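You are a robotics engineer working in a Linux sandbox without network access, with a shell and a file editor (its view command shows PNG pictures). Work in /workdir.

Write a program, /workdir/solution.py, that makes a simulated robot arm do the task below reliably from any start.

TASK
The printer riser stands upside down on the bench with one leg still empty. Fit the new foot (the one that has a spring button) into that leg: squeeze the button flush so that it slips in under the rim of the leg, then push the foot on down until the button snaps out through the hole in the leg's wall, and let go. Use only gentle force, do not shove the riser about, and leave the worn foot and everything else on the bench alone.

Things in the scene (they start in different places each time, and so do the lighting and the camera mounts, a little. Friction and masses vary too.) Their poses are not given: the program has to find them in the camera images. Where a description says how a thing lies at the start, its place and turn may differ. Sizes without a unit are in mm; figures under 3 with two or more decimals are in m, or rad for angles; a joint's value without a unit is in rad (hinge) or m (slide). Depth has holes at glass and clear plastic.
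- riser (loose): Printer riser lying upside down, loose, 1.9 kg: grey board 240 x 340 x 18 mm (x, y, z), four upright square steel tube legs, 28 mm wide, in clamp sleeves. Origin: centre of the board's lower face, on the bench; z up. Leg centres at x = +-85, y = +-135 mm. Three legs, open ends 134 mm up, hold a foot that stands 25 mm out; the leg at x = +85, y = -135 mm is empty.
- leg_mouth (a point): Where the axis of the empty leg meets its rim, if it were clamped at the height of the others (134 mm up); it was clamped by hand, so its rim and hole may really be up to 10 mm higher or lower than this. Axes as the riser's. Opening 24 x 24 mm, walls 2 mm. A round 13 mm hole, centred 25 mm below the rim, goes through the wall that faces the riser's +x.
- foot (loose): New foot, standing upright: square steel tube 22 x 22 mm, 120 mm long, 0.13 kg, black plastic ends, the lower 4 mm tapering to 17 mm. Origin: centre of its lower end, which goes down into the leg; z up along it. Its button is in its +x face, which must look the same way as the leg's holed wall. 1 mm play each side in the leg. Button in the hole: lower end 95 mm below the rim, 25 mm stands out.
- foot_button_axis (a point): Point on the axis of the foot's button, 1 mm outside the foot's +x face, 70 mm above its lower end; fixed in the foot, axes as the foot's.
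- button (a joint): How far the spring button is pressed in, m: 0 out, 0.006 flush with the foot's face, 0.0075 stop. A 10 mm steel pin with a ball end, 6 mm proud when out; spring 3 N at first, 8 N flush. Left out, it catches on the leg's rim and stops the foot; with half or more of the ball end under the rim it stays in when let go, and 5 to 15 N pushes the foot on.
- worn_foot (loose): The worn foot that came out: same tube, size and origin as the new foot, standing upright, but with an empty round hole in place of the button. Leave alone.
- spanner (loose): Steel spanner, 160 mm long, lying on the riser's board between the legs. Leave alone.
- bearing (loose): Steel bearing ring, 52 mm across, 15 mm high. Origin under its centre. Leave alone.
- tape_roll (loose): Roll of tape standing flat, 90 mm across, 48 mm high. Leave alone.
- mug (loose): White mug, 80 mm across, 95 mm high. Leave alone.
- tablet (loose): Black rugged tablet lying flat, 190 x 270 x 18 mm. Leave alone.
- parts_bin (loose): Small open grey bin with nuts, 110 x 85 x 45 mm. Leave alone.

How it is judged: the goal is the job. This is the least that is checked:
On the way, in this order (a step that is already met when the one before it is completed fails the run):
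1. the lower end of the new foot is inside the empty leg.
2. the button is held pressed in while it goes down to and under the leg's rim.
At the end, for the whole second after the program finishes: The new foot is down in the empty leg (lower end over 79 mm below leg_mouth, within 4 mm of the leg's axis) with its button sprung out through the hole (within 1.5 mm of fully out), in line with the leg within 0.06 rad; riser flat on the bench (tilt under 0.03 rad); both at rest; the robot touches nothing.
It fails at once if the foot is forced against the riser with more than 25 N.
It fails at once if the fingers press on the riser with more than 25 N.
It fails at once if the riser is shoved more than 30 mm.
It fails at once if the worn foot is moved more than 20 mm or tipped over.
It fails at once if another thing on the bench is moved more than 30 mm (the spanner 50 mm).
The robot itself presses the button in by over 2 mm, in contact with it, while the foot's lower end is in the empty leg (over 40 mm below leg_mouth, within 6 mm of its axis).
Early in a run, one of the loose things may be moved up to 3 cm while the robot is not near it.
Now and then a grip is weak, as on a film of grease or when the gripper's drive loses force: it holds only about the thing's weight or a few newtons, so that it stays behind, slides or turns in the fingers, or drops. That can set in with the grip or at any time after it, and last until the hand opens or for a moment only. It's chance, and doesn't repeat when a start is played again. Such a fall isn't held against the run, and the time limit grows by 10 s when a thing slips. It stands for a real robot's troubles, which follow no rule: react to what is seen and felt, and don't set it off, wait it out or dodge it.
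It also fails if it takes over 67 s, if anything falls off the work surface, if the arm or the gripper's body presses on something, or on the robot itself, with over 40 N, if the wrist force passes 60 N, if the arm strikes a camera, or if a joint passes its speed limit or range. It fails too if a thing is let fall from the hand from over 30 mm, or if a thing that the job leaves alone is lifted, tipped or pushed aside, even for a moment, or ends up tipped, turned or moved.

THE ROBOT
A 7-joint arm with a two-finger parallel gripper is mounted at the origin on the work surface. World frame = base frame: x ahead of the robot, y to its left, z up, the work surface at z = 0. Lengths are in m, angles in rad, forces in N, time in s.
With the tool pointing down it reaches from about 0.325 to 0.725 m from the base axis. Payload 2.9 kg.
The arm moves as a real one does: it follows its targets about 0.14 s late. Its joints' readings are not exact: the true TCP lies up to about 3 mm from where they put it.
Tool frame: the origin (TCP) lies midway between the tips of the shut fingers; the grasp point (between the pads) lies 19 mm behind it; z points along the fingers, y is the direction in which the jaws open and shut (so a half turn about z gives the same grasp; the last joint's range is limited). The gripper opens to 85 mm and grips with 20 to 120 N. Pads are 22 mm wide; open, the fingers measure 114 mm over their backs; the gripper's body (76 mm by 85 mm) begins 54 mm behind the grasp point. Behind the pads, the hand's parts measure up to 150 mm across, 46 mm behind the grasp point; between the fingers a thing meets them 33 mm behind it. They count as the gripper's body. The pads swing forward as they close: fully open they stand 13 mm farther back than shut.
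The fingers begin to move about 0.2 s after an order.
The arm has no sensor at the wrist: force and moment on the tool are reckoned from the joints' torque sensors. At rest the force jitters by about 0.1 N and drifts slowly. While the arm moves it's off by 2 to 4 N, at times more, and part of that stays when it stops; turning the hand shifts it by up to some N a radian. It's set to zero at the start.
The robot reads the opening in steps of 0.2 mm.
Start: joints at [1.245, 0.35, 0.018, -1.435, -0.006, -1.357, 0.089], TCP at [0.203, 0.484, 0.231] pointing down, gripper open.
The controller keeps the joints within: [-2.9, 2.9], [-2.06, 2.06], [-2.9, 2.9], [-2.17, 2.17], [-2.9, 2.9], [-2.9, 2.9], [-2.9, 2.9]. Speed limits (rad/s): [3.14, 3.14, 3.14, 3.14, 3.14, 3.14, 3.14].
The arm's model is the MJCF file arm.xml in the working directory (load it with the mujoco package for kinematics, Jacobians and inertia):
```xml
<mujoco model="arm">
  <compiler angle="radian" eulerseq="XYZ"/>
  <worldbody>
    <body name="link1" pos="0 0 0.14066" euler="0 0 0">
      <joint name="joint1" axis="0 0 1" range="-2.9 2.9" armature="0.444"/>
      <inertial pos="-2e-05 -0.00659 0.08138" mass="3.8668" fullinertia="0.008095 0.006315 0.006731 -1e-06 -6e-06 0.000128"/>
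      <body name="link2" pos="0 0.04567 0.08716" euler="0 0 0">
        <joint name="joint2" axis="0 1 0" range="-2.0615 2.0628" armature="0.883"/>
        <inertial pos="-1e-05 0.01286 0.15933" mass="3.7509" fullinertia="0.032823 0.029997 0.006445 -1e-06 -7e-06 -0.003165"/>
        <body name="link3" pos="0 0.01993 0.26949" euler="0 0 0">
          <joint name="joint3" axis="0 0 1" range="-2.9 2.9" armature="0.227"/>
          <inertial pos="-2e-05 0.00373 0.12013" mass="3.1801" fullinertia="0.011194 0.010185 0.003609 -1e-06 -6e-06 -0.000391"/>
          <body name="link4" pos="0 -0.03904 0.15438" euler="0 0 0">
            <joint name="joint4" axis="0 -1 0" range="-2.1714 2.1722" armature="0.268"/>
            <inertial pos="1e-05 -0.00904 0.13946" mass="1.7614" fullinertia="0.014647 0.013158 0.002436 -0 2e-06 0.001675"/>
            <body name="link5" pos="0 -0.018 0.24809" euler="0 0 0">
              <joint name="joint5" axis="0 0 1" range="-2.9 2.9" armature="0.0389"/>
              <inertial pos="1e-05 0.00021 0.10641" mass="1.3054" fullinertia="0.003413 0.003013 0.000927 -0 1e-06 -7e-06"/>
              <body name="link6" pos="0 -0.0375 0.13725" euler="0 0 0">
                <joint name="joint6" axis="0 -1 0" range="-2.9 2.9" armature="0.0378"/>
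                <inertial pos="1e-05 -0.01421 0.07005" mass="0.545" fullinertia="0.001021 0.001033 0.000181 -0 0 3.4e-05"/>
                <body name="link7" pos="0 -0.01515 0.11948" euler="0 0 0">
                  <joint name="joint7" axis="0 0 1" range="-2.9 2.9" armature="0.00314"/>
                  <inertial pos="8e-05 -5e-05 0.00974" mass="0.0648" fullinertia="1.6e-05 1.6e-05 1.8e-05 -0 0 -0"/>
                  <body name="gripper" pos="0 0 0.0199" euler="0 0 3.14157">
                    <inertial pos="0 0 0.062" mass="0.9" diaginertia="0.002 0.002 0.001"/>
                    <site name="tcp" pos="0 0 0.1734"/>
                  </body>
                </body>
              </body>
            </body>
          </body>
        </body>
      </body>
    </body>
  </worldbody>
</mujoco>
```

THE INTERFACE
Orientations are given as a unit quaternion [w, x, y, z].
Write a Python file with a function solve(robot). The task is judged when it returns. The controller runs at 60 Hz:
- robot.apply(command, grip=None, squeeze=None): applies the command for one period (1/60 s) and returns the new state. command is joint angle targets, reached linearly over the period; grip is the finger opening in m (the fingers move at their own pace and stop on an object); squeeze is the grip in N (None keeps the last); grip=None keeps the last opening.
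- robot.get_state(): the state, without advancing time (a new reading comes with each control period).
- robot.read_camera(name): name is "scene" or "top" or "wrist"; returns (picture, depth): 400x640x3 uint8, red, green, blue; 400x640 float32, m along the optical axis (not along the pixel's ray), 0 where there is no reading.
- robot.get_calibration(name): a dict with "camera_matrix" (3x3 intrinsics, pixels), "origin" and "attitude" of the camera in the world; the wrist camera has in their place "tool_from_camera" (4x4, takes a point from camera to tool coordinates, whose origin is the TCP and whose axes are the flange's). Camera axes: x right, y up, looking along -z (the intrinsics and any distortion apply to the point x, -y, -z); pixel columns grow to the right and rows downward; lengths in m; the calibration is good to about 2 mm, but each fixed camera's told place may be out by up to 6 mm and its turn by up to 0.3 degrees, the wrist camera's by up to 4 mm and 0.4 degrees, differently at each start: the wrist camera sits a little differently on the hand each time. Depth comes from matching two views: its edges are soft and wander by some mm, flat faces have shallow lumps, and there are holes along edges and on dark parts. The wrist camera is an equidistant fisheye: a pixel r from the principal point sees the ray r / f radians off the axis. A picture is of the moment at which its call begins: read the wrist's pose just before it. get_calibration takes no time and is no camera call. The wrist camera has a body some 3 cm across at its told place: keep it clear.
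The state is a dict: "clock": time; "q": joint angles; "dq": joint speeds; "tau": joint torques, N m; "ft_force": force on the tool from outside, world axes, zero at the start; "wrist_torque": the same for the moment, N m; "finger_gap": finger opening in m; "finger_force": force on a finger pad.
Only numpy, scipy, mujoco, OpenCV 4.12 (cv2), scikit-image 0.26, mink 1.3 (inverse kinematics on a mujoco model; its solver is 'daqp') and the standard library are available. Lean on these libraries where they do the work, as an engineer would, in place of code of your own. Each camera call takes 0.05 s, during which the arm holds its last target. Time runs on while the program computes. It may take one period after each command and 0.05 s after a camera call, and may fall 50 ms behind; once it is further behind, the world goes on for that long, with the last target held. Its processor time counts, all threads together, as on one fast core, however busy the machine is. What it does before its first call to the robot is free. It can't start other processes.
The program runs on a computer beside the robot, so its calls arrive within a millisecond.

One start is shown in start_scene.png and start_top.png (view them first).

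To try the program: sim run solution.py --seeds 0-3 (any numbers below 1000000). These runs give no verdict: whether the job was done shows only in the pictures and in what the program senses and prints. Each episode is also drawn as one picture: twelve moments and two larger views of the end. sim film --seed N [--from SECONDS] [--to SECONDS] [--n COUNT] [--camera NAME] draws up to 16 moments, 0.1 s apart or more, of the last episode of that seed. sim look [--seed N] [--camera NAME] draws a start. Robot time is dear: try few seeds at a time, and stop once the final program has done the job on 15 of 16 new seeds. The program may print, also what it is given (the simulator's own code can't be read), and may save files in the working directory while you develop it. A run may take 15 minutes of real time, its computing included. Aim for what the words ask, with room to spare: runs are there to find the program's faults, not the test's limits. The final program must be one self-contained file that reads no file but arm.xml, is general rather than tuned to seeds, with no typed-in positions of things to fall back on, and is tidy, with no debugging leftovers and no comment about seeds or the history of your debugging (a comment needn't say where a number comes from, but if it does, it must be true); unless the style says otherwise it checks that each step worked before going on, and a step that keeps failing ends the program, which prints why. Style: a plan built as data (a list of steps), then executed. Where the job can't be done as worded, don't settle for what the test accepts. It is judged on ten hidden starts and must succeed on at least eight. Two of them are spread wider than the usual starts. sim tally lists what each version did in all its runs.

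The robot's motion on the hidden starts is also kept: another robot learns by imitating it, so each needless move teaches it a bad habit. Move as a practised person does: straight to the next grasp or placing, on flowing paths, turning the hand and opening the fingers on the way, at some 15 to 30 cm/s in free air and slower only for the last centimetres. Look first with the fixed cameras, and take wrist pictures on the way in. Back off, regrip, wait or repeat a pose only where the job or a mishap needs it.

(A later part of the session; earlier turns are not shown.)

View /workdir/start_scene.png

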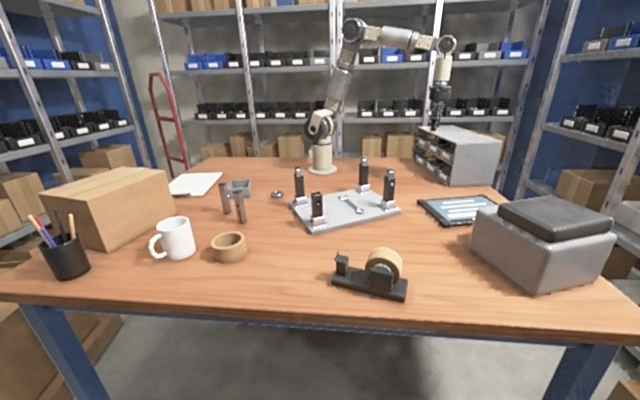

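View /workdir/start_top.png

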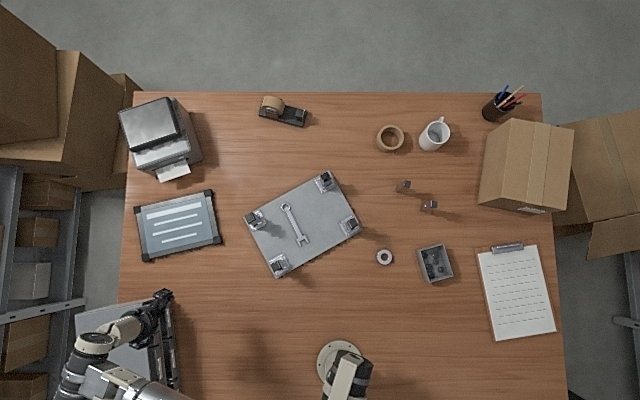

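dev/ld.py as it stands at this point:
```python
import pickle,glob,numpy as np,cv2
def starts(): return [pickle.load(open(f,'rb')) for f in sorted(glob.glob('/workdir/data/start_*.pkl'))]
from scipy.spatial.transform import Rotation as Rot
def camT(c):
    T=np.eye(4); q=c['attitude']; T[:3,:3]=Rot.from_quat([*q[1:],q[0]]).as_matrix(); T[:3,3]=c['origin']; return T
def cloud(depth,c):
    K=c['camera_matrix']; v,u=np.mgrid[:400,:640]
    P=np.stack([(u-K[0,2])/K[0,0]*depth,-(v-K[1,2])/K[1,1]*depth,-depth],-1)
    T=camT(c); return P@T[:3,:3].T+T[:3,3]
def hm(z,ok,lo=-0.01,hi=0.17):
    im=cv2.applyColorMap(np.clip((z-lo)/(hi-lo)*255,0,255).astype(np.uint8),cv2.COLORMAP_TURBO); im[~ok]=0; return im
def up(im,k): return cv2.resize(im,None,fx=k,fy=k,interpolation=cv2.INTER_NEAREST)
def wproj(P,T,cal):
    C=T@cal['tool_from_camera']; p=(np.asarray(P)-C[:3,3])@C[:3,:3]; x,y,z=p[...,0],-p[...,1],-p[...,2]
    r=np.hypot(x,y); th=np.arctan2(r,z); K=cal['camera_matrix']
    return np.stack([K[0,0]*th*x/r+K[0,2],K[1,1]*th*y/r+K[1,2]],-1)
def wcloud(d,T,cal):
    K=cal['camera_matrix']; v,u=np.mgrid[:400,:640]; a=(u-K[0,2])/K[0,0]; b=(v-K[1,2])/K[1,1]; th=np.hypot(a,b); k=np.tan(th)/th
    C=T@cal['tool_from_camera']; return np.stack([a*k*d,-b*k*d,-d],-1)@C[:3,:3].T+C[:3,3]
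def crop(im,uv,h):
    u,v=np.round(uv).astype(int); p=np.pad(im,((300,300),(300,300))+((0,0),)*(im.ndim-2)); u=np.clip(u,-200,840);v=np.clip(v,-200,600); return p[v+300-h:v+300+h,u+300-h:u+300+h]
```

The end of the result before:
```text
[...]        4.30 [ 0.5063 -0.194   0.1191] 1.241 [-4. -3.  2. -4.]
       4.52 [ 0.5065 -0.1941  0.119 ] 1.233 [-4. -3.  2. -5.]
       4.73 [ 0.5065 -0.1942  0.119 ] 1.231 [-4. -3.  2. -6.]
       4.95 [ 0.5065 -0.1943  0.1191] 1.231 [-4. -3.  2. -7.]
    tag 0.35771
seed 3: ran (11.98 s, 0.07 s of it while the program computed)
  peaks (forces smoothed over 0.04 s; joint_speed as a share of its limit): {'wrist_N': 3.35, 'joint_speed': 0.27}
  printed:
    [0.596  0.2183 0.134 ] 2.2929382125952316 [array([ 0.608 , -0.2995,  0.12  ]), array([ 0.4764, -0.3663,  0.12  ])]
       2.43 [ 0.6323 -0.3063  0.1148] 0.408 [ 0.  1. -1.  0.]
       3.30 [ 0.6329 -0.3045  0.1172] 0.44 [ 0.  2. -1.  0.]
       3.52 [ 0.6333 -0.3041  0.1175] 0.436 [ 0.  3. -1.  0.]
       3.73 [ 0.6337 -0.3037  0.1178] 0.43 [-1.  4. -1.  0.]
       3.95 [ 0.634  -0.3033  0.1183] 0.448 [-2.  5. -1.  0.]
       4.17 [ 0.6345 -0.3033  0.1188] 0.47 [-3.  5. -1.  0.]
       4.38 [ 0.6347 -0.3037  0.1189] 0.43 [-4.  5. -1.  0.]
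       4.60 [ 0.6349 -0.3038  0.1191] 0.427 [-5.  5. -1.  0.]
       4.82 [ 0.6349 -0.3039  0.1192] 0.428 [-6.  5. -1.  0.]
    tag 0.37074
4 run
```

```bash
cd /workdir/dev; ls ../pics; cat >> ld.py <<'E'
import mujoco
_m=mujoco.MjModel.from_xml_path('/workdir/arm.xml'); _d=mujoco.MjData(_m)
def fk(q):
    _d.qpos[:]=q; mujoco.mj_kinematics(_m,_d); T=np.eye(4); T[:3,:3]=_d.site_xmat[0].reshape(3,3); T[:3,3]=_d.site_xpos[0]; return T
def run(tag): return pickle.load(open(f'/workdir/data/run_{tag}.pkl','rb'))
def wp(D): return [p for p in D['pics'] if p['name']=='wrist']
def gam(im): return (255*(im[...,::-1]/255.)**.7).astype(np.uint8)
np.set_printoptions(suppress=True,linewidth=220)
E
python -c "
from ld import *
rows=[]
for t in ('0.36379','0.34628','0.35771','0.37074'):
    D=run(t); P=wp(D); k=[i for i,p in enumerate(P) if p['st']['finger_gap']<.03][0]
    rows.append(np.hstack([up(gam(P[i]['rgb'][150:400,230:390]),2) for i in (k-2,k-1,k,k+4,-2,-1)]))
    print(t,[round(p['st']['finger_gap'],4) for p in P[k:]])
cv2.imwrite('../pics/a.png',np.vstack(rows))
D=run('0.34628')
for l in D['log']:
    if 4.9<l['clock']<6.3: print(round(l['clock'],3),(fk(l['q'])[:3,3]*1e3).round(1),l['ft_force'].round(1),round(l['grip'],4),round(l['finger_gap'],4),round(l['finger_force'],1))
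"
```

View /workdir/pics/a.png

```text
a.png
b.png
c.png
film_17_0.png
film_17_1.png
film_17_2.png
film_17_3.png
film_25_10.png
film_25_11.png
film_25_4.png
film_25_5.png
film_25_6.png
film_25_7.png
film_25_8.png
film_25_9.png
film_29_0.png
film_29_1.png
film_29_2.png
film_29_3.png
0.36379 [0.0269, 0.0214, 0.0214, 0.0214, 0.0214, 0.0214, 0.0214, 0.0214, 0.0214, 0.0214, 0.0214]
0.34628 [0.0234, 0.022, 0.0044, 0.0, 0.0, 0.0, 0.0, 0.0, 0.0, 0.0]
0.35771 [0.0216, 0.0216, 0.0216, 0.0216, 0.0216, 0.0216, 0.0216, 0.0216, 0.0216, 0.0216, 0.0216, 0.0216]
0.37074 [0.0216, 0.0216, 0.0216, 0.0216, 0.0216, 0.0216, 0.0216, 0.0216, 0.0216, 0.0216, 0.0216]
4.917 [ 559.5 -287.8   72.2] [-4.  -0.9 -0.1] 0.037 0.037 0.0
4.933 [ 559.5 -287.8   71.9] [-3.9 -0.8 -0.3] 0.037 0.037 0.0
4.95 [ 559.5 -287.8   71.7] [-3.  -1.3 -0.4] 0.037 0.037 0.0
4.967 [ 559.5 -287.8   71.5] [-3.  -1.6 -0.4] 0.037 0.037 0.0
4.983 [ 559.6 -287.8   71.3] [-3.4 -1.8  0. ] 0.037 0.037 0.0
5.0 [ 559.6 -287.8   71.2] [-3.7 -1.5  0. ] 0.037 0.037 0.0
5.017 [ 559.6 -287.8   71.1] [-2.8 -1.   0.6] 0.037 0.037 0.0
5.033 [ 559.6 -287.8   71.1] [-3.  -0.9  0.7] 0.037 0.037 0.0
5.1 [ 559.6 -287.8   70.9] [-3.  -0.3  0.6] 0.03 0.037 0.0
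5.117 [ 559.6 -287.9   70.9] [-3.1 -0.2  0.9] 0.0296 0.037 0.0
5.133 [ 559.6 -287.9   70.9] [-2.9 -0.2  1. ] 0.0291 0.037 0.0
5.15 [ 559.6 -287.9   70.8] [-3.  -0.1  1.2] 0.0287 0.037 0.0
5.167 [ 559.6 -287.8   70.8] [-3.   0.1  1.3] 0.0283 0.037 0.0
5.183 [ 559.6 -287.8   70.8] [-3.2  0.   1.3] 0.0278 0.037 0.0
5.2 [ 559.6 -287.8   70.8] [-2.9  0.1  1.3] 0.0274 0.037 0.0
5.217 [ 559.6 -287.8   70.8] [-2.9  0.3  1.3] 0.027 0.037 0.0
5.233 [ 559.6 -287.8   70.8] [-3.   0.5  1.3] 0.0265 0.037 0.0
5.25 [ 559.6 -287.8   70.8] [-3.1  0.4  1.3] 0.0261 0.037 0.0
5.267 [ 559.6 -287.8   70.7] [-3.1  0.5  1.3] 0.0257 0.037 0.0
5.283 [ 559.6 -287.8   70.6] [-2.9  0.4  1. ] 0.0252 0.037 0.0
5.3 [ 559.5 -287.9   70.5] [-3.4  0.1  1.4] 0.0248 0.0356 0.0
5.317 [ 559.5 -287.9   70.3] [-2.9  0.8  1.6] 0.0243 0.0335 0.0
5.333 [ 559.4 -287.9   70.2] [-3.3  0.6  1.2] 0.0239 0.0311 0.0
5.35 [ 559.4 -287.9   70. ] [-3.1 -0.4  1.1] 0.0235 0.0295 0.0
5.367 [ 559.3 -288.    69.8] [-3.3  0.2  1.5] 0.023 0.0287 0.0
5.383 [ 559.2 -288.    69.6] [-3.2 -0.   1. ] 0.0226 0.0281 0.0
5.4 [ 559.1 -288.1   69.4] [-2.9  0.1  4.1] 0.0222 0.0275 1.4
5.417 [ 559.1 -288.2   69.3] [-3.1 -0.5  5.6] 0.0217 0.0271 3.0
5.433 [ 559.1 -288.3   69.4] [-3.6 -0.7  4. ] 0.0213 0.0267 3.3
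5.45 [ 559.2 -288.4   69.4] [-3.9 -1.   4.9] 0.0209 0.0263 3.7
5.467 [ 559.3 -288.6   69.4] [-3.6 -0.8  4.9] 0.0204 0.0259 4.0
5.483 [ 559.5 -288.7   69.5] [-3.4 -0.3  3.8] 0.02 0.0255 4.3
5.5 [ 559.6 -288.9   69.5] [-3.6 -0.8  3.9] 0.0 0.0251 4.7
5.517 [ 559.6 -289.    69.6] [-3.3 -0.1  3.8] 0.0 0.0246 5.0
5.533 [ 559.6 -289.1   69.6] [-3.   0.3  3.3] 0.0 0.0242 5.3
5.55 [ 559.7 -289.3   69.7] [-3.  -0.1  3.1] 0.0 0.0238 5.6
5.567 [ 559.7 -289.4   69.7] [-2.9 -0.1  3.2] 0.0 0.0234 6.0
5.583 [ 559.8 -289.5   69.7] [-3.6 -0.6  3.3] 0.0 0.023 6.3
5.6 [ 559.9 -289.6   69.8] [-4.6  0.1  3. ] 0.0 0.0226 6.7
5.617 [ 559.9 -289.7   69.8] [-4.6 -0.1  2.6] 0.0 0.0222 9.0
5.633 [ 560.1 -289.9   69.8] [-3.8 -1.1  2.6] 0.0 0.0218 18.9
5.65 [ 560.  -289.9   69.9] [-4.7 -0.1  1.9] 0.0 0.0216 33.9
5.667 [ 560.  -290.    69.9] [-4.5  0.2  2. ] 0.0 0.0216 39.8
5.683 [ 560.  -290.    69.9] [-4.4  0.5  2.7] 0.0 0.0216 39.9
5.7 [ 560.  -290.    69.9] [-4.4  0.2  2.4] 0.0 0.0216 39.9
5.717 [ 560.  -290.    69.9] [-4.5 -0.   2. ] 0.0 0.0216 39.9
5.733 [ 560.  -290.    69.9] [-4.5  0.1  2.3] 0.0 0.0216 39.8
5.75 [ 560.  -289.9   69.9] [-4.4 -0.3  2.2] 0.0 0.0216 39.8
5.767 [ 560.1 -289.9   69.9] [-4.4 -0.4  2.1] 0.0 0.0216 39.8
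5.783 [ 560.1 -290.    69.9] [-4.4 -0.5  1.9] 0.0 0.0216 39.7
5.8 [ 560.  -290.    69.9] [-4.3 -0.4  1.8] 0.0 0.0216 39.7
5.817 [ 560.1 -290.    69.9] [-4.4 -0.2  1.5] 0.0 0.0216 39.7
5.833 [ 560.1 -290.    69.9] [-4.2 -0.2  1.3] 0.0 0.0216 39.7
5.85 [ 560.1 -290.    69.9] [-4.4 -0.4  1.2] 0.0 0.0216 39.7
5.867 [ 560.1 -290.    69.9] [-4.5 -0.5  1.1] 0.0 0.0216 39.7
5.883 [ 560.1 -290.    69.8] [-4.5 -0.2  0.6] 0.0 0.0218 21.4
5.9 [ 560.1 -290.    69.8] [-4.6  0.   0.8] 0.0 0.0218 12.0
5.917 [ 560.1 -290.    69.8] [-4.6  0.3  1.1] 0.0 0.022 8.6
5.933 [ 560.  -290.    69.9] [-5.1  0.7  1.3] 0.0 0.022 7.4
5.95 [ 560.  -290.    69.9] [-5.   0.6  1. ] 0.0 0.022 6.8
5.967 [ 560.1 -289.9   69.9] [-5.4  0.8  1.4] 0.0 0.0224 6.6
5.983 [ 560.1 -289.9   69.9] [-5.9  0.3  1.2] 0.0 0.0228 6.2
6.0 [ 560.2 -289.9   70. ] [-5.8  0.2  1.2] 0.0 0.0234 5.7
6.067 [ 560.4 -289.7   70.1] [-4.2  0.3  1.2] 0.0 0.0246 4.9
6.083 [ 560.4 -289.7   70.1] [-4.2  0.2  1.6] 0.0 0.0246 4.9
6.1 [ 560.5 -289.7   70.1] [-4.4  0.5  0.9] 0.0 0.0246 4.9
6.117 [ 560.5 -289.6   70.1] [-4.6  0.1  0.9] 0.0 0.0246 4.9
6.133 [ 560.6 -289.6   70.2] [-4.7  0.4  0.7] 0.0 0.0246 4.9
6.15 [ 560.6 -289.6   70.2] [-4.9  0.4  0.8] 0.0 0.0246 4.9
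6.167 [ 560.7 -289.5   70.2] [-5.   0.   0.8] 0.0 0.0246 4.9
6.183 [ 560.7 -289.5   70.3] [-5.1  0.1  0.7] 0.0 0.0246 4.9
6.2 [ 560.7 -289.5   70.3] [-5.6  0.5  0.8] 0.0 0.0246 4.9
6.217 [ 560.7 -289.4   70.4] [-5.3  0.4  1.1] 0.0 0.0246 4.9
6.233 [ 560.7 -289.4   70.6] [-5.   0.6  1.1] 0.0 0.0246 4.9
6.25 [ 560.6 -289.4   70.7] [-5.1  0.6  1.3] 0.0 0.0246 4.8
6.267 [ 560.6 -289.4   70.9] [-5.5  0.6  1.1] 0.0 0.0246 4.8
6.283 [ 560.5 -289.4   71.2] [-5.6  0.8  0.6] 0.0 0.0246 4.7
```

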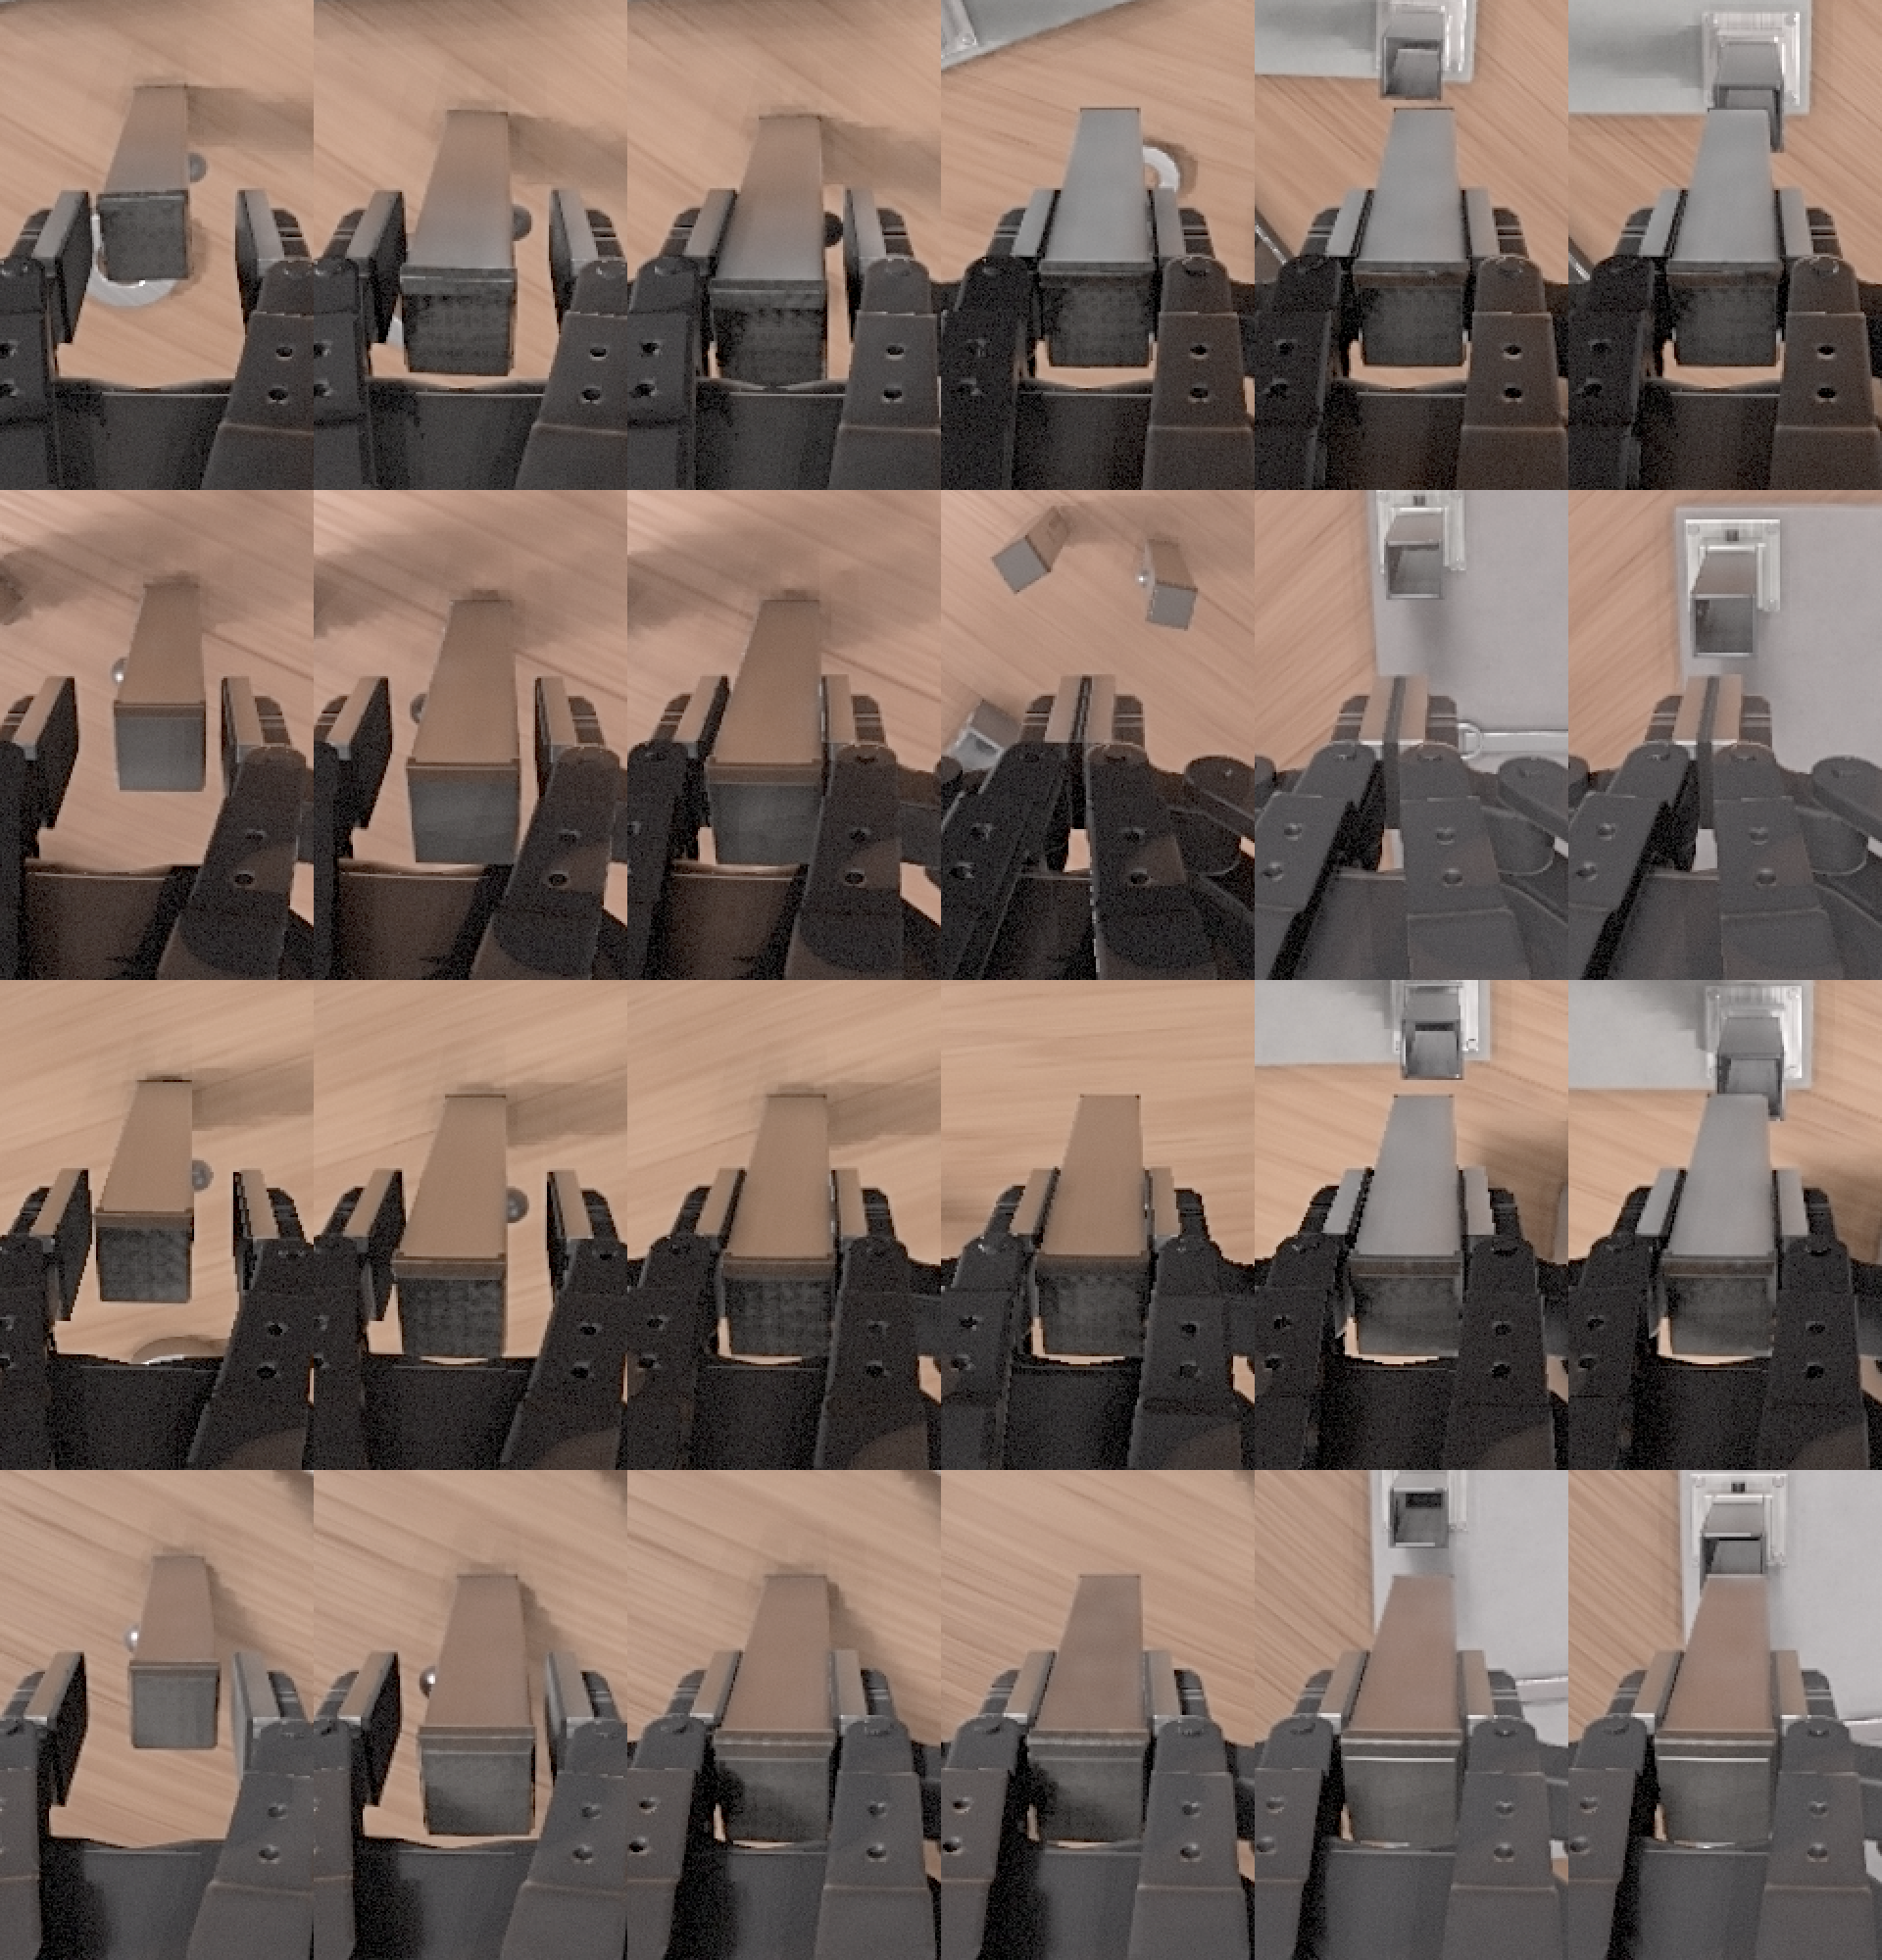

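```bash
cd /workdir/dev; python -c "
from ld import *
D=run('0.34628')
for l in D['log'][::3]:
    if 4.6<l['clock']<7.4: print(round(l['clock'],3),(fk(l['qc'])[:3,3]*1e3).round(1),(fk(l['q'])[:3,3]*1e3).round(1),((l['qc']-l['q'])*1e3).round(1),l['ft_force'].round(1),round(l['finger_gap'],4),round(l['finger_force'],1))
D=run('0.36379');print()
for l in D['log'][::3]:
    if 4.<l['clock']<7.: print(round(l['clock'],3),(fk(l['qc'])[:3,3]*1e3).round(1),(fk(l['q'])[:3,3]*1e3).round(1),((l['qc']-l['q'])*1e3).round(1),l['ft_force'].round(1),round(l['finger_gap'],4),round(l['finger_force'],1))
L=D['log']; t=np.array([l['clock'] for l in L]); P=np.array([fk(l['q'])[:3,3] for l in L]); v=np.linalg.norm(np.diff(P,axis=0),axis=1)/np.diff(t)
print((v[20:200]*100).round().astype(int))
"
```

```text
4.617 [ 559.5 -287.7   79.3] [ 560. -287.   92.] [ -2.1  12.3   1.3 -13.9  -0.8  25.7  -2.3] [-3.8 -1.  -0.2] 0.037 0.0
4.667 [ 559.6 -287.7   75.8] [ 559.6 -287.2   87.4] [ -1.1  11.8   0.4 -12.   -0.2  24.   -4.3] [-3.3  1.2 -0.5] 0.037 0.0
4.717 [ 559.6 -287.8   73.3] [ 559.7 -287.6   83.1] [ -0.5  10.1   0.2 -10.   -0.   19.9  -3.7] [-3.2  0.5  0.1] 0.037 0.0
4.767 [ 559.6 -287.8   71.7] [ 559.5 -287.7   79. ] [-0.1  7.5 -0.1 -7.3  0.1 15.2 -1.4] [-3.5  0.4  0.9] 0.037 0.0
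4.817 [ 559.6 -287.7   70.9] [ 559.4 -287.7   75.8] [ 0.2  5.  -0.2 -4.9  0.2 10.5  1. ] [-2.4 -0.5  0. ] 0.037 0.0
4.867 [ 559.6 -287.7   70.7] [ 559.4 -287.8   73.6] [ 0.2  2.9 -0.1 -3.1  0.2  6.6  2.9] [-2.8 -1.   0.7] 0.037 0.0
4.917 [ 559.6 -287.7   70.6] [ 559.5 -287.8   72.2] [ 0.1  1.5 -0.1 -1.8  0.1  3.8  4.3] [-4.  -0.9 -0.1] 0.037 0.0
4.967 [ 559.6 -287.7   70.6] [ 559.5 -287.8   71.5] [ 0.1  0.8  0.1 -1.1  0.1  2.   3.8] [-3.  -1.6 -0.4] 0.037 0.0
5.017 [ 559.6 -287.7   70.6] [ 559.6 -287.8   71.1] [ 0.1  0.4  0.2 -0.7  0.   1.1  2.8] [-2.8 -1.   0.6] 0.037 0.0
5.117 [ 559.6 -287.7   70.6] [ 559.6 -287.9   70.9] [ 0.   0.3  0.2 -0.3 -0.   0.2  1.1] [-3.1 -0.2  0.9] 0.037 0.0
5.167 [ 559.6 -287.7   70.6] [ 559.6 -287.8   70.8] [ 0.   0.2  0.2 -0.2 -0.   0.1  0.7] [-3.   0.1  1.3] 0.037 0.0
5.217 [ 559.8 -288.2   70.6] [ 559.6 -287.8   70.8] [-0.6  1.1  0.3  1.4 -0.1 -0.7  0. ] [-2.9  0.3  1.3] 0.037 0.0
5.267 [ 560.1 -288.8   70.6] [ 559.6 -287.8   70.7] [-1.2  2.1  0.3  3.5 -0.1 -1.6 -0.7] [-3.1  0.5  1.3] 0.037 0.0
5.317 [ 560.4 -289.3   70.6] [ 559.5 -287.9   70.3] [-1.8  2.7  0.3  5.6 -0.1 -2.6 -1.4] [-2.9  0.8  1.6] 0.0335 0.0
5.367 [ 560.7 -289.9   70.6] [ 559.3 -288.    69.8] [-2.2  3.   0.3  7.7 -0.1 -3.5 -2.1] [-3.3  0.2  1.5] 0.0287 0.0
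5.417 [ 560.9 -290.4   70.6] [ 559.1 -288.2   69.3] [-2.3  3.   0.3  9.1  0.  -4.  -2.7] [-3.1 -0.5  5.6] 0.0271 3.0
5.467 [ 560.9 -290.4   70.6] [ 559.3 -288.6   69.4] [-1.9  2.4  0.2  7.7  0.1 -3.4 -1.9] [-3.6 -0.8  4.9] 0.0259 4.0
5.517 [ 560.9 -290.4   70.6] [ 559.6 -289.    69.6] [-1.4  1.7  0.2  5.9  0.1 -2.4 -1.4] [-3.3 -0.1  3.8] 0.0246 5.0
5.567 [ 560.9 -290.4   70.6] [ 559.7 -289.4   69.7] [-0.9  1.1  0.2  4.5  0.1 -1.6 -1. ] [-2.9 -0.1  3.2] 0.0234 6.0
5.617 [ 560.9 -290.4   70.6] [ 559.9 -289.7   69.8] [-0.6  0.7  0.2  3.5  0.1 -1.2 -0.7] [-4.6 -0.1  2.6] 0.0222 9.0
5.667 [ 560.9 -290.4   70.6] [ 560.  -290.    69.9] [-0.2  0.4  0.2  2.8 -0.  -0.9 -0.5] [-4.5  0.2  2. ] 0.0216 39.8
5.717 [ 560.9 -290.4   70.6] [ 560.  -290.    69.9] [-0.2  0.1  0.2  2.3 -0.  -0.4 -0.4] [-4.5 -0.   2. ] 0.0216 39.9
5.767 [ 560.9 -290.4   70.6] [ 560.1 -289.9   69.9] [-0.3 -0.1  0.2  2.   0.1 -0.  -0.3] [-4.4 -0.4  2.1] 0.0216 39.8
5.817 [ 560.9 -290.4   70.6] [ 560.1 -290.    69.9] [-0.2 -0.2  0.2  1.7 -0.   0.2 -0.2] [-4.4 -0.2  1.5] 0.0216 39.7
5.867 [ 560.9 -290.4   70.6] [ 560.1 -290.    69.9] [-0.2 -0.3  0.2  1.4 -0.   0.5 -0.2] [-4.5 -0.5  1.1] 0.0216 39.7
5.917 [ 560.9 -290.4   70.6] [ 560.1 -290.    69.8] [-0.2 -0.5  0.2  1.3 -0.1  0.7 -0.2] [-4.6  0.3  1.1] 0.022 8.6
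5.967 [ 560.9 -290.4   70.6] [ 560.1 -289.9   69.9] [-0.2 -0.5  0.1  1.1 -0.1  1.1 -0.2] [-5.4  0.8  1.4] 0.0224 6.6
6.067 [ 560.9 -290.4   70.6] [ 560.4 -289.7   70.1] [-0.8 -0.5  0.2  0.8 -0.1  1.  -0. ] [-4.2  0.3  1.2] 0.0246 4.9
6.117 [ 560.9 -290.4   71.1] [ 560.5 -289.6   70.1] [-1.1 -1.   0.2  1.  -0.   0.1 -0. ] [-4.6  0.1  0.9] 0.0246 4.9
6.167 [ 560.9 -290.4   72.5] [ 560.7 -289.5   70.2] [-1.3 -2.4  0.2  2.2 -0.1 -2.8 -0. ] [-5.   0.   0.8] 0.0246 4.9
6.217 [ 560.9 -290.4   75.5] [ 560.7 -289.4   70.4] [-1.4 -5.5  0.2  4.6 -0.  -7.7 -0. ] [-5.3  0.4  1.1] 0.0246 4.9
6.267 [ 560.9 -290.4   80.5] [ 560.6 -289.4   70.9] [ -1.4 -10.5   0.2   8.4  -0.  -15.5  -0. ] [-5.5  0.6  1.1] 0.0246 4.8
6.317 [ 560.9 -290.4   87.5] [ 560.4 -289.4   72. ] [ -1.4 -17.3   0.2  13.1   0.  -24.9  -0. ] [-4.7  1.   2.4] 0.0238 5.3
6.367 [ 560.9 -290.4   99.2] [ 561.  -289.9   74.7] [ -1.  -26.3   0.2  22.1   0.1 -44.3  -0. ] [-3.5 -1.  -1. ] 0.022 3.8
6.467 [ 560.9 -290.4  115.6] [ 559.7 -290.1   86.4] [  0.3 -29.2   0.1  30.   -0.1 -51.3  -0. ] [-2.4 -0.9 -2.6] 0.022 6.9
6.517 [ 560.9 -290.4  125.6] [ 559.5 -290.3   95. ] [  0.7 -29.3   0.1  33.7  -0.1 -54.9  -0. ] [-3.5  0.2 -1.3] 0.022 5.2
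6.567 [ 560.9 -290.4  135.6] [ 559.4 -290.5  105. ] [  0.8 -27.9   0.2  35.7  -0.1 -55.6  -0. ] [-3.  -0.2 -1. ] 0.022 3.7
6.617 [ 560.9 -290.4  145.6] [ 559.7 -290.6  115.3] [  0.8 -26.2   0.2  37.5  -0.1 -56.7  -0. ] [-3.2  0.3 -0.1] 0.0218 3.2
6.667 [ 560.9 -290.4  155.6] [ 560.  -290.7  125.6] [  0.8 -24.5   0.2  39.2  -0.  -57.6  -0. ] [-3.6  0.   0.8] 0.015 0.0
6.717 [ 560.9 -290.4  165.6] [ 560.1 -290.7  135.7] [  0.8 -23.1   0.2  41.3  -0.  -58.4  -0. ] [-2.5 -0.8 -1.4] 0.0071 0.0
6.817 [ 560.9 -290.4  185.6] [ 560.3 -290.9  155.8] [  0.8 -20.    0.3  45.7   0.  -60.7  -0. ] [-3.7  1.1 -0.6] 0.0 0.0
6.867 [ 560.9 -290.4  195.6] [ 560.3 -290.8  164.9] [  0.8 -19.2   0.2  49.3  -0.1 -62.9  -0. ] [-2.9  0.6 -0.8] 0.0 0.0
6.917 [ 560.9 -290.4  205.6] [ 560.2 -290.7  174.8] [  0.8 -17.8   0.2  51.5  -0.1 -63.1  -0. ] [-2.5  0.1 -0.3] 0.0 0.0
6.967 [ 560.9 -290.4  215.6] [ 560.3 -290.8  185.2] [  0.9 -16.    0.2  53.2  -0.1 -63.4  -0. ] [-2.1 -0.  -0.5] 0.0 0.0
7.017 [ 560.9 -290.3  225.5] [ 560.4 -290.9  195.5] [  0.9 -14.4   0.3  54.7  -0.1 -63.6  -0.5] [-2.6 -1.5 -1. ] 0.0 0.0
7.067 [ 560.7 -289.5  234.9] [ 560.5 -290.9  205.6] [  1.7 -14.    0.9  53.5  -0.4 -62.   -3.4] [-4.3 -1.9  0.6] 0.0 0.0
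7.167 [ 559.4 -282.7  249.8] [ 560.  -290.7  225.1] [  7.4 -21.5   7.4  29.8  -4.1 -46.4 -23.9] [-3.1  0.4 -1.1] 0.0 0.0
7.217 [ 558.  -275.6  254.5] [ 559.5 -290.5  233.3] [ 18.5 -28.9   4.8   8.5  -2.6 -34.5 -46.9] [-2.2 -0.1  0.1] 0.0 0.0
7.267 [ 556.2 -265.8  257.2] [ 557.8 -289.6  240.2] [ 31.6 -38.3   5.6 -17.3  -3.3 -19.1 -70.1] [-2.8 -1.5  0.2] 0.0 0.0
7.317 [ 553.9 -254.1  258.4] [ 555.  -287.5  247. ] [ 43.  -47.1  10.2 -44.5  -3.3  -1.6 -92.6] [-4.3 -2.9  0.7] 0.0 0.0
7.367 [ 551.4 -241.3  258.8] [ 554.5 -281.3  253.4] [  51.4  -52.    11.7  -67.3   -3.6    9.9 -111.5] [-1.5 -2.7  2.6] 0.0 0.0

4.017 [ 442.3 -123.3  120.2] [ 443.9 -121.8  136.6] [ -4.8  19.9   0.5 -21.5   0.6  37.5  10.5] [ 3.7 -0.2 -0.1] 0.037 0.0
4.067 [ 442.3 -123.3  115.2] [ 443.2 -123.1  130.7] [ -2.   18.9   1.1 -20.6   0.4  36.8   5. ] [ 3.4 -1.7 -0.6] 0.037 0.0
4.167 [ 442.2 -123.2  105.2] [ 441.9 -125.3  119.6] [  2.7  18.2   1.7 -18.4   0.1  35.9  -6.6] [ 3.2 -1.  -1.9] 0.037 0.0
4.217 [ 442.1 -123.2  100.2] [ 441.7 -126.3  114.9] [  5.1  19.1   1.4 -18.1   0.4  36.2 -10.3] [ 5.4 -2.   0.1] 0.037 0.0
4.267 [ 442.1 -123.2   95.2] [ 441.6 -126.1  109.5] [  5.1  19.    0.9 -17.2   0.4  35.5  -9.4] [ 3.8 -2.  -1.7] 0.037 0.0
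4.367 [ 442.1 -123.2   85.3] [ 441.8 -125.    98.8] [  2.6  18.7   1.  -15.5   0.4  34.   -4.9] [ 3.1 -2.5 -1.6] 0.037 0.0
4.417 [ 442.1 -123.2   80.8] [ 441.7 -124.7   94.2] [  1.6  18.9   1.7 -15.1   0.1  34.1  -7.2] [ 3.5 -1.1 -0.6] 0.037 0.0
4.467 [ 442.  -123.2   76.9] [ 441.9 -124.7   89.3] [  0.6  17.3   2.7 -14.1  -0.4  31.  -14.1] [ 4.6 -2.2  0.8] 0.037 0.0
4.517 [ 442.  -123.1   74. ] [ 441.6 -124.7   84.4] [  0.1  14.5   3.6 -11.9  -0.8  26.6 -23.8] [ 3.1 -2.5 -0.1] 0.037 0.0
4.567 [ 441.9 -123.1   72.1] [ 441.5 -124.6   80.2] [  0.1  11.3   3.6  -9.3  -0.9  21.1 -32.7] [ 3.9 -1.9 -1.1] 0.037 0.0
4.617 [ 441.8 -123.    71.1] [ 441.4 -124.3   76.8] [  0.9   7.9   2.3  -6.6  -0.7  15.1 -37.4] [ 1.8 -1.7 -0.7] 0.037 0.0
4.667 [ 441.8 -123.    70.8] [ 441.4 -124.1   74.3] [  1.8   5.    0.7  -4.1  -0.3   9.7 -35.9] [ 2.9 -0.9 -1.9] 0.037 0.0
4.717 [ 441.8 -123.    70.7] [ 441.4 -123.9   72.7] [  2.5   2.9  -0.6  -2.1   0.2   5.6 -29. ] [ 3.7 -1.7  0.2] 0.037 0.0
4.767 [ 441.8 -123.    70.7] [ 441.5 -123.7   71.7] [  2.8   1.7  -1.3  -1.    0.6   3.  -19.5] [ 3.3 -2.  -1.3] 0.037 0.0
4.867 [ 441.8 -123.    70.7] [ 441.9 -123.1   71. ] [ 1.5  0.6 -1.6 -0.3  0.6  0.7 -6.1] [ 2.7 -2.3 -1. ] 0.037 0.0
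4.917 [ 441.8 -123.    70.7] [ 442.  -122.9   70.9] [ 1.   0.4 -1.6 -0.2  0.7  0.3 -3.1] [ 3.3 -1.4 -1. ] 0.037 0.0
4.967 [ 441.6 -122.7   70.7] [ 442.1 -122.7   70.8] [ 1.2 -0.2 -1.7 -0.8  0.7  0.3 -1.1] [ 2.5 -1.3 -1.5] 0.037 0.0
5.017 [ 441.2 -122.2   70.7] [ 442.1 -122.6   70.8] [ 1.9 -1.2 -1.7 -2.2  0.8  0.7  0.6] [ 2.4 -1.4 -1.5] 0.037 0.0
5.067 [ 440.8 -121.7   70.7] [ 441.9 -122.3   70.6] [ 2.3 -2.2 -1.7 -3.1  0.8  0.9  1.7] [ 3.3 -1.9 -0.8] 0.0356 0.0
5.117 [ 440.4 -121.2   70.7] [ 441.7 -122.    70.3] [ 2.5 -3.1 -1.7 -3.6  1.   0.4  2.6] [ 2.3 -3.2  0.2] 0.0295 0.4
5.167 [ 440.  -120.7   70.7] [ 442.3 -121.9   70.1] [ 3.  -4.1 -1.7 -4.1  1.  -2.5  3.3] [ 3.3 -3.7  2.5] 0.0277 2.5
5.217 [ 440.  -120.6   70.7] [ 442.1 -121.9   70. ] [ 3.1 -4.1 -1.5 -3.8  1.  -2.6  2.6] [ 3.1 -3.3  4.9] 0.0263 3.4
5.267 [ 440.  -120.6   70.7] [ 441.6 -122.1   69.8] [ 3.2 -4.  -1.1 -3.1  1.  -2.6  2.1] [ 3.8 -3.4  6.3] 0.0251 4.5
5.317 [ 440.  -120.6   70.7] [ 441.5 -121.7   69.8] [ 2.3 -3.8 -0.9 -2.7  1.  -2.5  1.5] [ 3.9 -1.4  8.3] 0.0238 5.9
5.367 [ 440.  -120.6   70.7] [ 441.3 -121.3   69.8] [ 1.4 -3.8 -0.9 -2.7  1.  -1.5  0.1] [ 2.8 -1.2 11.4] 0.0226 8.3
5.417 [ 440.  -120.6   70.7] [ 441.2 -120.9   69.9] [ 0.6 -3.5 -0.9 -2.8  1.1 -0.5 -9.7] [ 3.1 -1.7 11.5] 0.0218 37.5
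5.467 [ 440.  -120.6   70.7] [ 441.2 -120.8   69.9] [ 0.3 -3.5 -0.9 -2.7  1.2 -0.5 -9.7] [ 3.2 -2.7 11.3] 0.0218 38.4
5.517 [ 440.  -120.6   70.7] [ 441.1 -120.9   69.9] [ 0.7 -3.5 -0.9 -2.7  1.  -0.5 -9.7] [ 3.5 -2.4 11. ] 0.0218 38.4
5.567 [ 440.  -120.6   70.7] [ 441.2 -120.8   69.7] [ 0.6 -3.7 -1.  -2.4  0.9 -1.2 -9.2] [ 3.4 -2.6  5.4] 0.0214 46.6
5.617 [ 440.  -120.6   70.7] [ 441.  -120.7   69.3] [ 0.5 -3.9 -1.  -1.3  0.8 -2.7 -9.3] [ 4.  -2.8  0.5] 0.0216 40.0
5.667 [ 440.  -120.6   70.7] [ 440.6 -120.7   69. ] [ 0.7 -4.  -1.  -0.6  0.8 -2.6 -9. ] [ 4.9 -2.2  0.7] 0.022 7.9
5.717 [ 440.  -120.6   70.7] [ 440.2 -120.8   68.9] [ 1.1 -4.  -1.  -0.1  0.8 -2.6 -6.6] [ 4.7 -3.2 -0.6] 0.023 6.0
5.767 [ 440.  -120.6   70.7] [ 439.9 -120.8   68.7] [ 1.4 -4.1 -0.9  0.3  0.1 -2.4 -5.4] [ 3.1 -1.7 -0.7] 0.0269 3.3
5.867 [ 440.  -120.6   71. ] [ 439.8 -120.7   68.8] [ 0.9 -4.1 -0.5  0.9 -0.2 -3.1 -3.6] [ 3.9 -1.3 -0.9] 0.0273 2.9
5.917 [ 440.  -120.6   72. ] [ 439.9 -120.6   69.2] [ 0.7 -4.9 -0.4  1.9 -0.4 -5.7 -3. ] [ 3.4 -2.5 -0.9] 0.0269 3.4
5.967 [ 440.  -120.6   74.4] [ 440.  -120.5   69.7] [  0.4  -7.5  -0.4   4.3  -0.4 -11.3  -2.4] [ 4.2 -2.6 -0.2] 0.0244 5.2
6.017 [ 440.  -120.6   78.7] [ 439.4 -120.3   70.6] [  0.3 -12.   -0.4   8.8  -0.4 -19.3  -2. ] [ 3.1 -0.8 -0.2] 0.0244 5.0
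6.067 [ 440.  -120.6   85.1] [ 438.3 -120.1   72.3] [  0.2 -17.7  -0.4  15.4  -0.3 -29.9  -1.6] [ 4.5 -0.7  1.7] 0.0238 4.9
6.117 [ 440.  -120.6   93.2] [ 436.9 -119.8   75.3] [  0.  -23.8  -0.3  23.   -0.5 -40.7  -1.4] [ 3.5 -1.9 -4. ] 0.0214 54.0
6.217 [ 440.  -120.6  112.4] [ 435.4 -119.6   86.8] [ -0.  -32.7  -0.2  33.8  -0.5 -55.6  -1.2] [ 3.9 -3.  -2.7] 0.0214 54.0
6.267 [ 440.  -120.6  122.4] [ 436.3 -119.6   93.9] [  0.  -35.6  -0.3  38.   -0.6 -65.   -1.2] [ 3.  -1.1 -5. ] 0.0214 54.0
6.317 [ 440.  -120.6  132.4] [ 436.8 -119.8  103.2] [  0.  -35.2  -0.2  40.2  -0.5 -68.1  -1.2] [ 2.9 -1.2 -2.1] 0.0214 54.0
6.367 [ 440.  -120.6  142.4] [ 437.1 -119.8  113.1] [ -0.1 -33.8  -0.3  41.8  -0.5 -69.1  -1.2] [ 4.1 -1.3 -2.9] 0.0214 54.0
6.417 [ 440.  -120.6  152.4] [ 437.3 -119.8  123. ] [ -0.  -32.2  -0.2  43.5  -0.5 -69.6  -1.2] [ 1.4 -1.6 -2.7] 0.0214 54.0
6.467 [ 440.  -120.6  162.4] [ 437.4 -119.8  133. ] [ -0.1 -30.6  -0.2  45.1  -0.6 -69.8  -1.2] [ 2.4 -1.4 -2.6] 0.0214 54.0
6.567 [ 440.  -120.6  182.4] [ 437.4 -119.9  153.2] [ -0.1 -27.   -0.2  48.   -0.5 -69.2  -1.2] [ 2.8 -1.2 -2.2] 0.0214 54.0
6.617 [ 440.  -120.6  192.4] [ 437.7 -119.8  162.3] [ -0.1 -26.2  -0.3  51.1  -0.6 -72.3  -1.2] [ 3.  -0.2 -2.8] 0.0214 54.0
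6.667 [ 440.  -120.6  202.4] [ 437.3 -119.8  172. ] [ -0.1 -24.9  -0.2  53.1  -0.6 -71.4  -1.2] [ 2.7 -0.6 -3. ] 0.0214 54.0
6.717 [ 440.  -120.6  212.4] [ 437.4 -119.9  182.4] [ -0.1 -22.9  -0.2  54.   -0.6 -70.6  -1.2] [ 2.4 -1.3 -3. ] 0.0214 54.0
6.767 [ 440.  -120.5  222.3] [ 437.6 -119.8  192.6] [  0.  -20.9  -0.3  55.2  -0.6 -70.1  -0.8] [ 3.1 -2.5 -3.8] 0.0214 54.0
6.817 [ 440.2 -120.2  232. ] [ 437.6 -119.9  202.7] [  1.4 -18.5  -0.8  56.4  -0.5 -69.    3.2] [ 3.  -1.9 -3.2] 0.0214 54.0
6.867 [ 441.4 -118.3  243.3] [ 437.7 -119.8  212.7] [  8.7 -15.5  -4.2  63.2   0.3 -72.9  25.1] [ 1.7  0.3 -2.5] 0.0214 54.0
6.967 [ 445.6 -111.7  253.2] [ 438.6 -119.1  231.3] [ 20.9  -3.5  -3.1  54.2   0.7 -52.8  85.9] [ 3.2 -1.7 -2.6] 0.0214 54.0
[23 24 24 24 25 25 26 28 25 23 24 25 27 27 27 28 28 28 28 28 28 28 28 27 27 27 27 27 27 27 27 27 27 27 27 27 27 27 27 27 27 27 27 27 27 27 27 27 27 27 27 27 27 27 27 27 27 27 26 26 27 27 27 27 28 28 28 28 28 27 27 27 27
 27 27 27 28 28 28 28 27 27 27 27 27 27 27 27 27 27 27 27 27 27 27 27 26 26 26 26 27 27 27 27 27 27 27 28 27 25 25 26 27 27 26 27 26 27 27 27 29 27 25 25 26 27 27 27 26 25 23 22 19 17 12  8  6  6  7 12 19 18 17 17 17 19
 19 20 21 21 21 21 20 20 20 20 19 17 15 12  9  6  5  6  8  9 10 11 11 12 12 11 11 11 12 12 12 12 12 12]
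```

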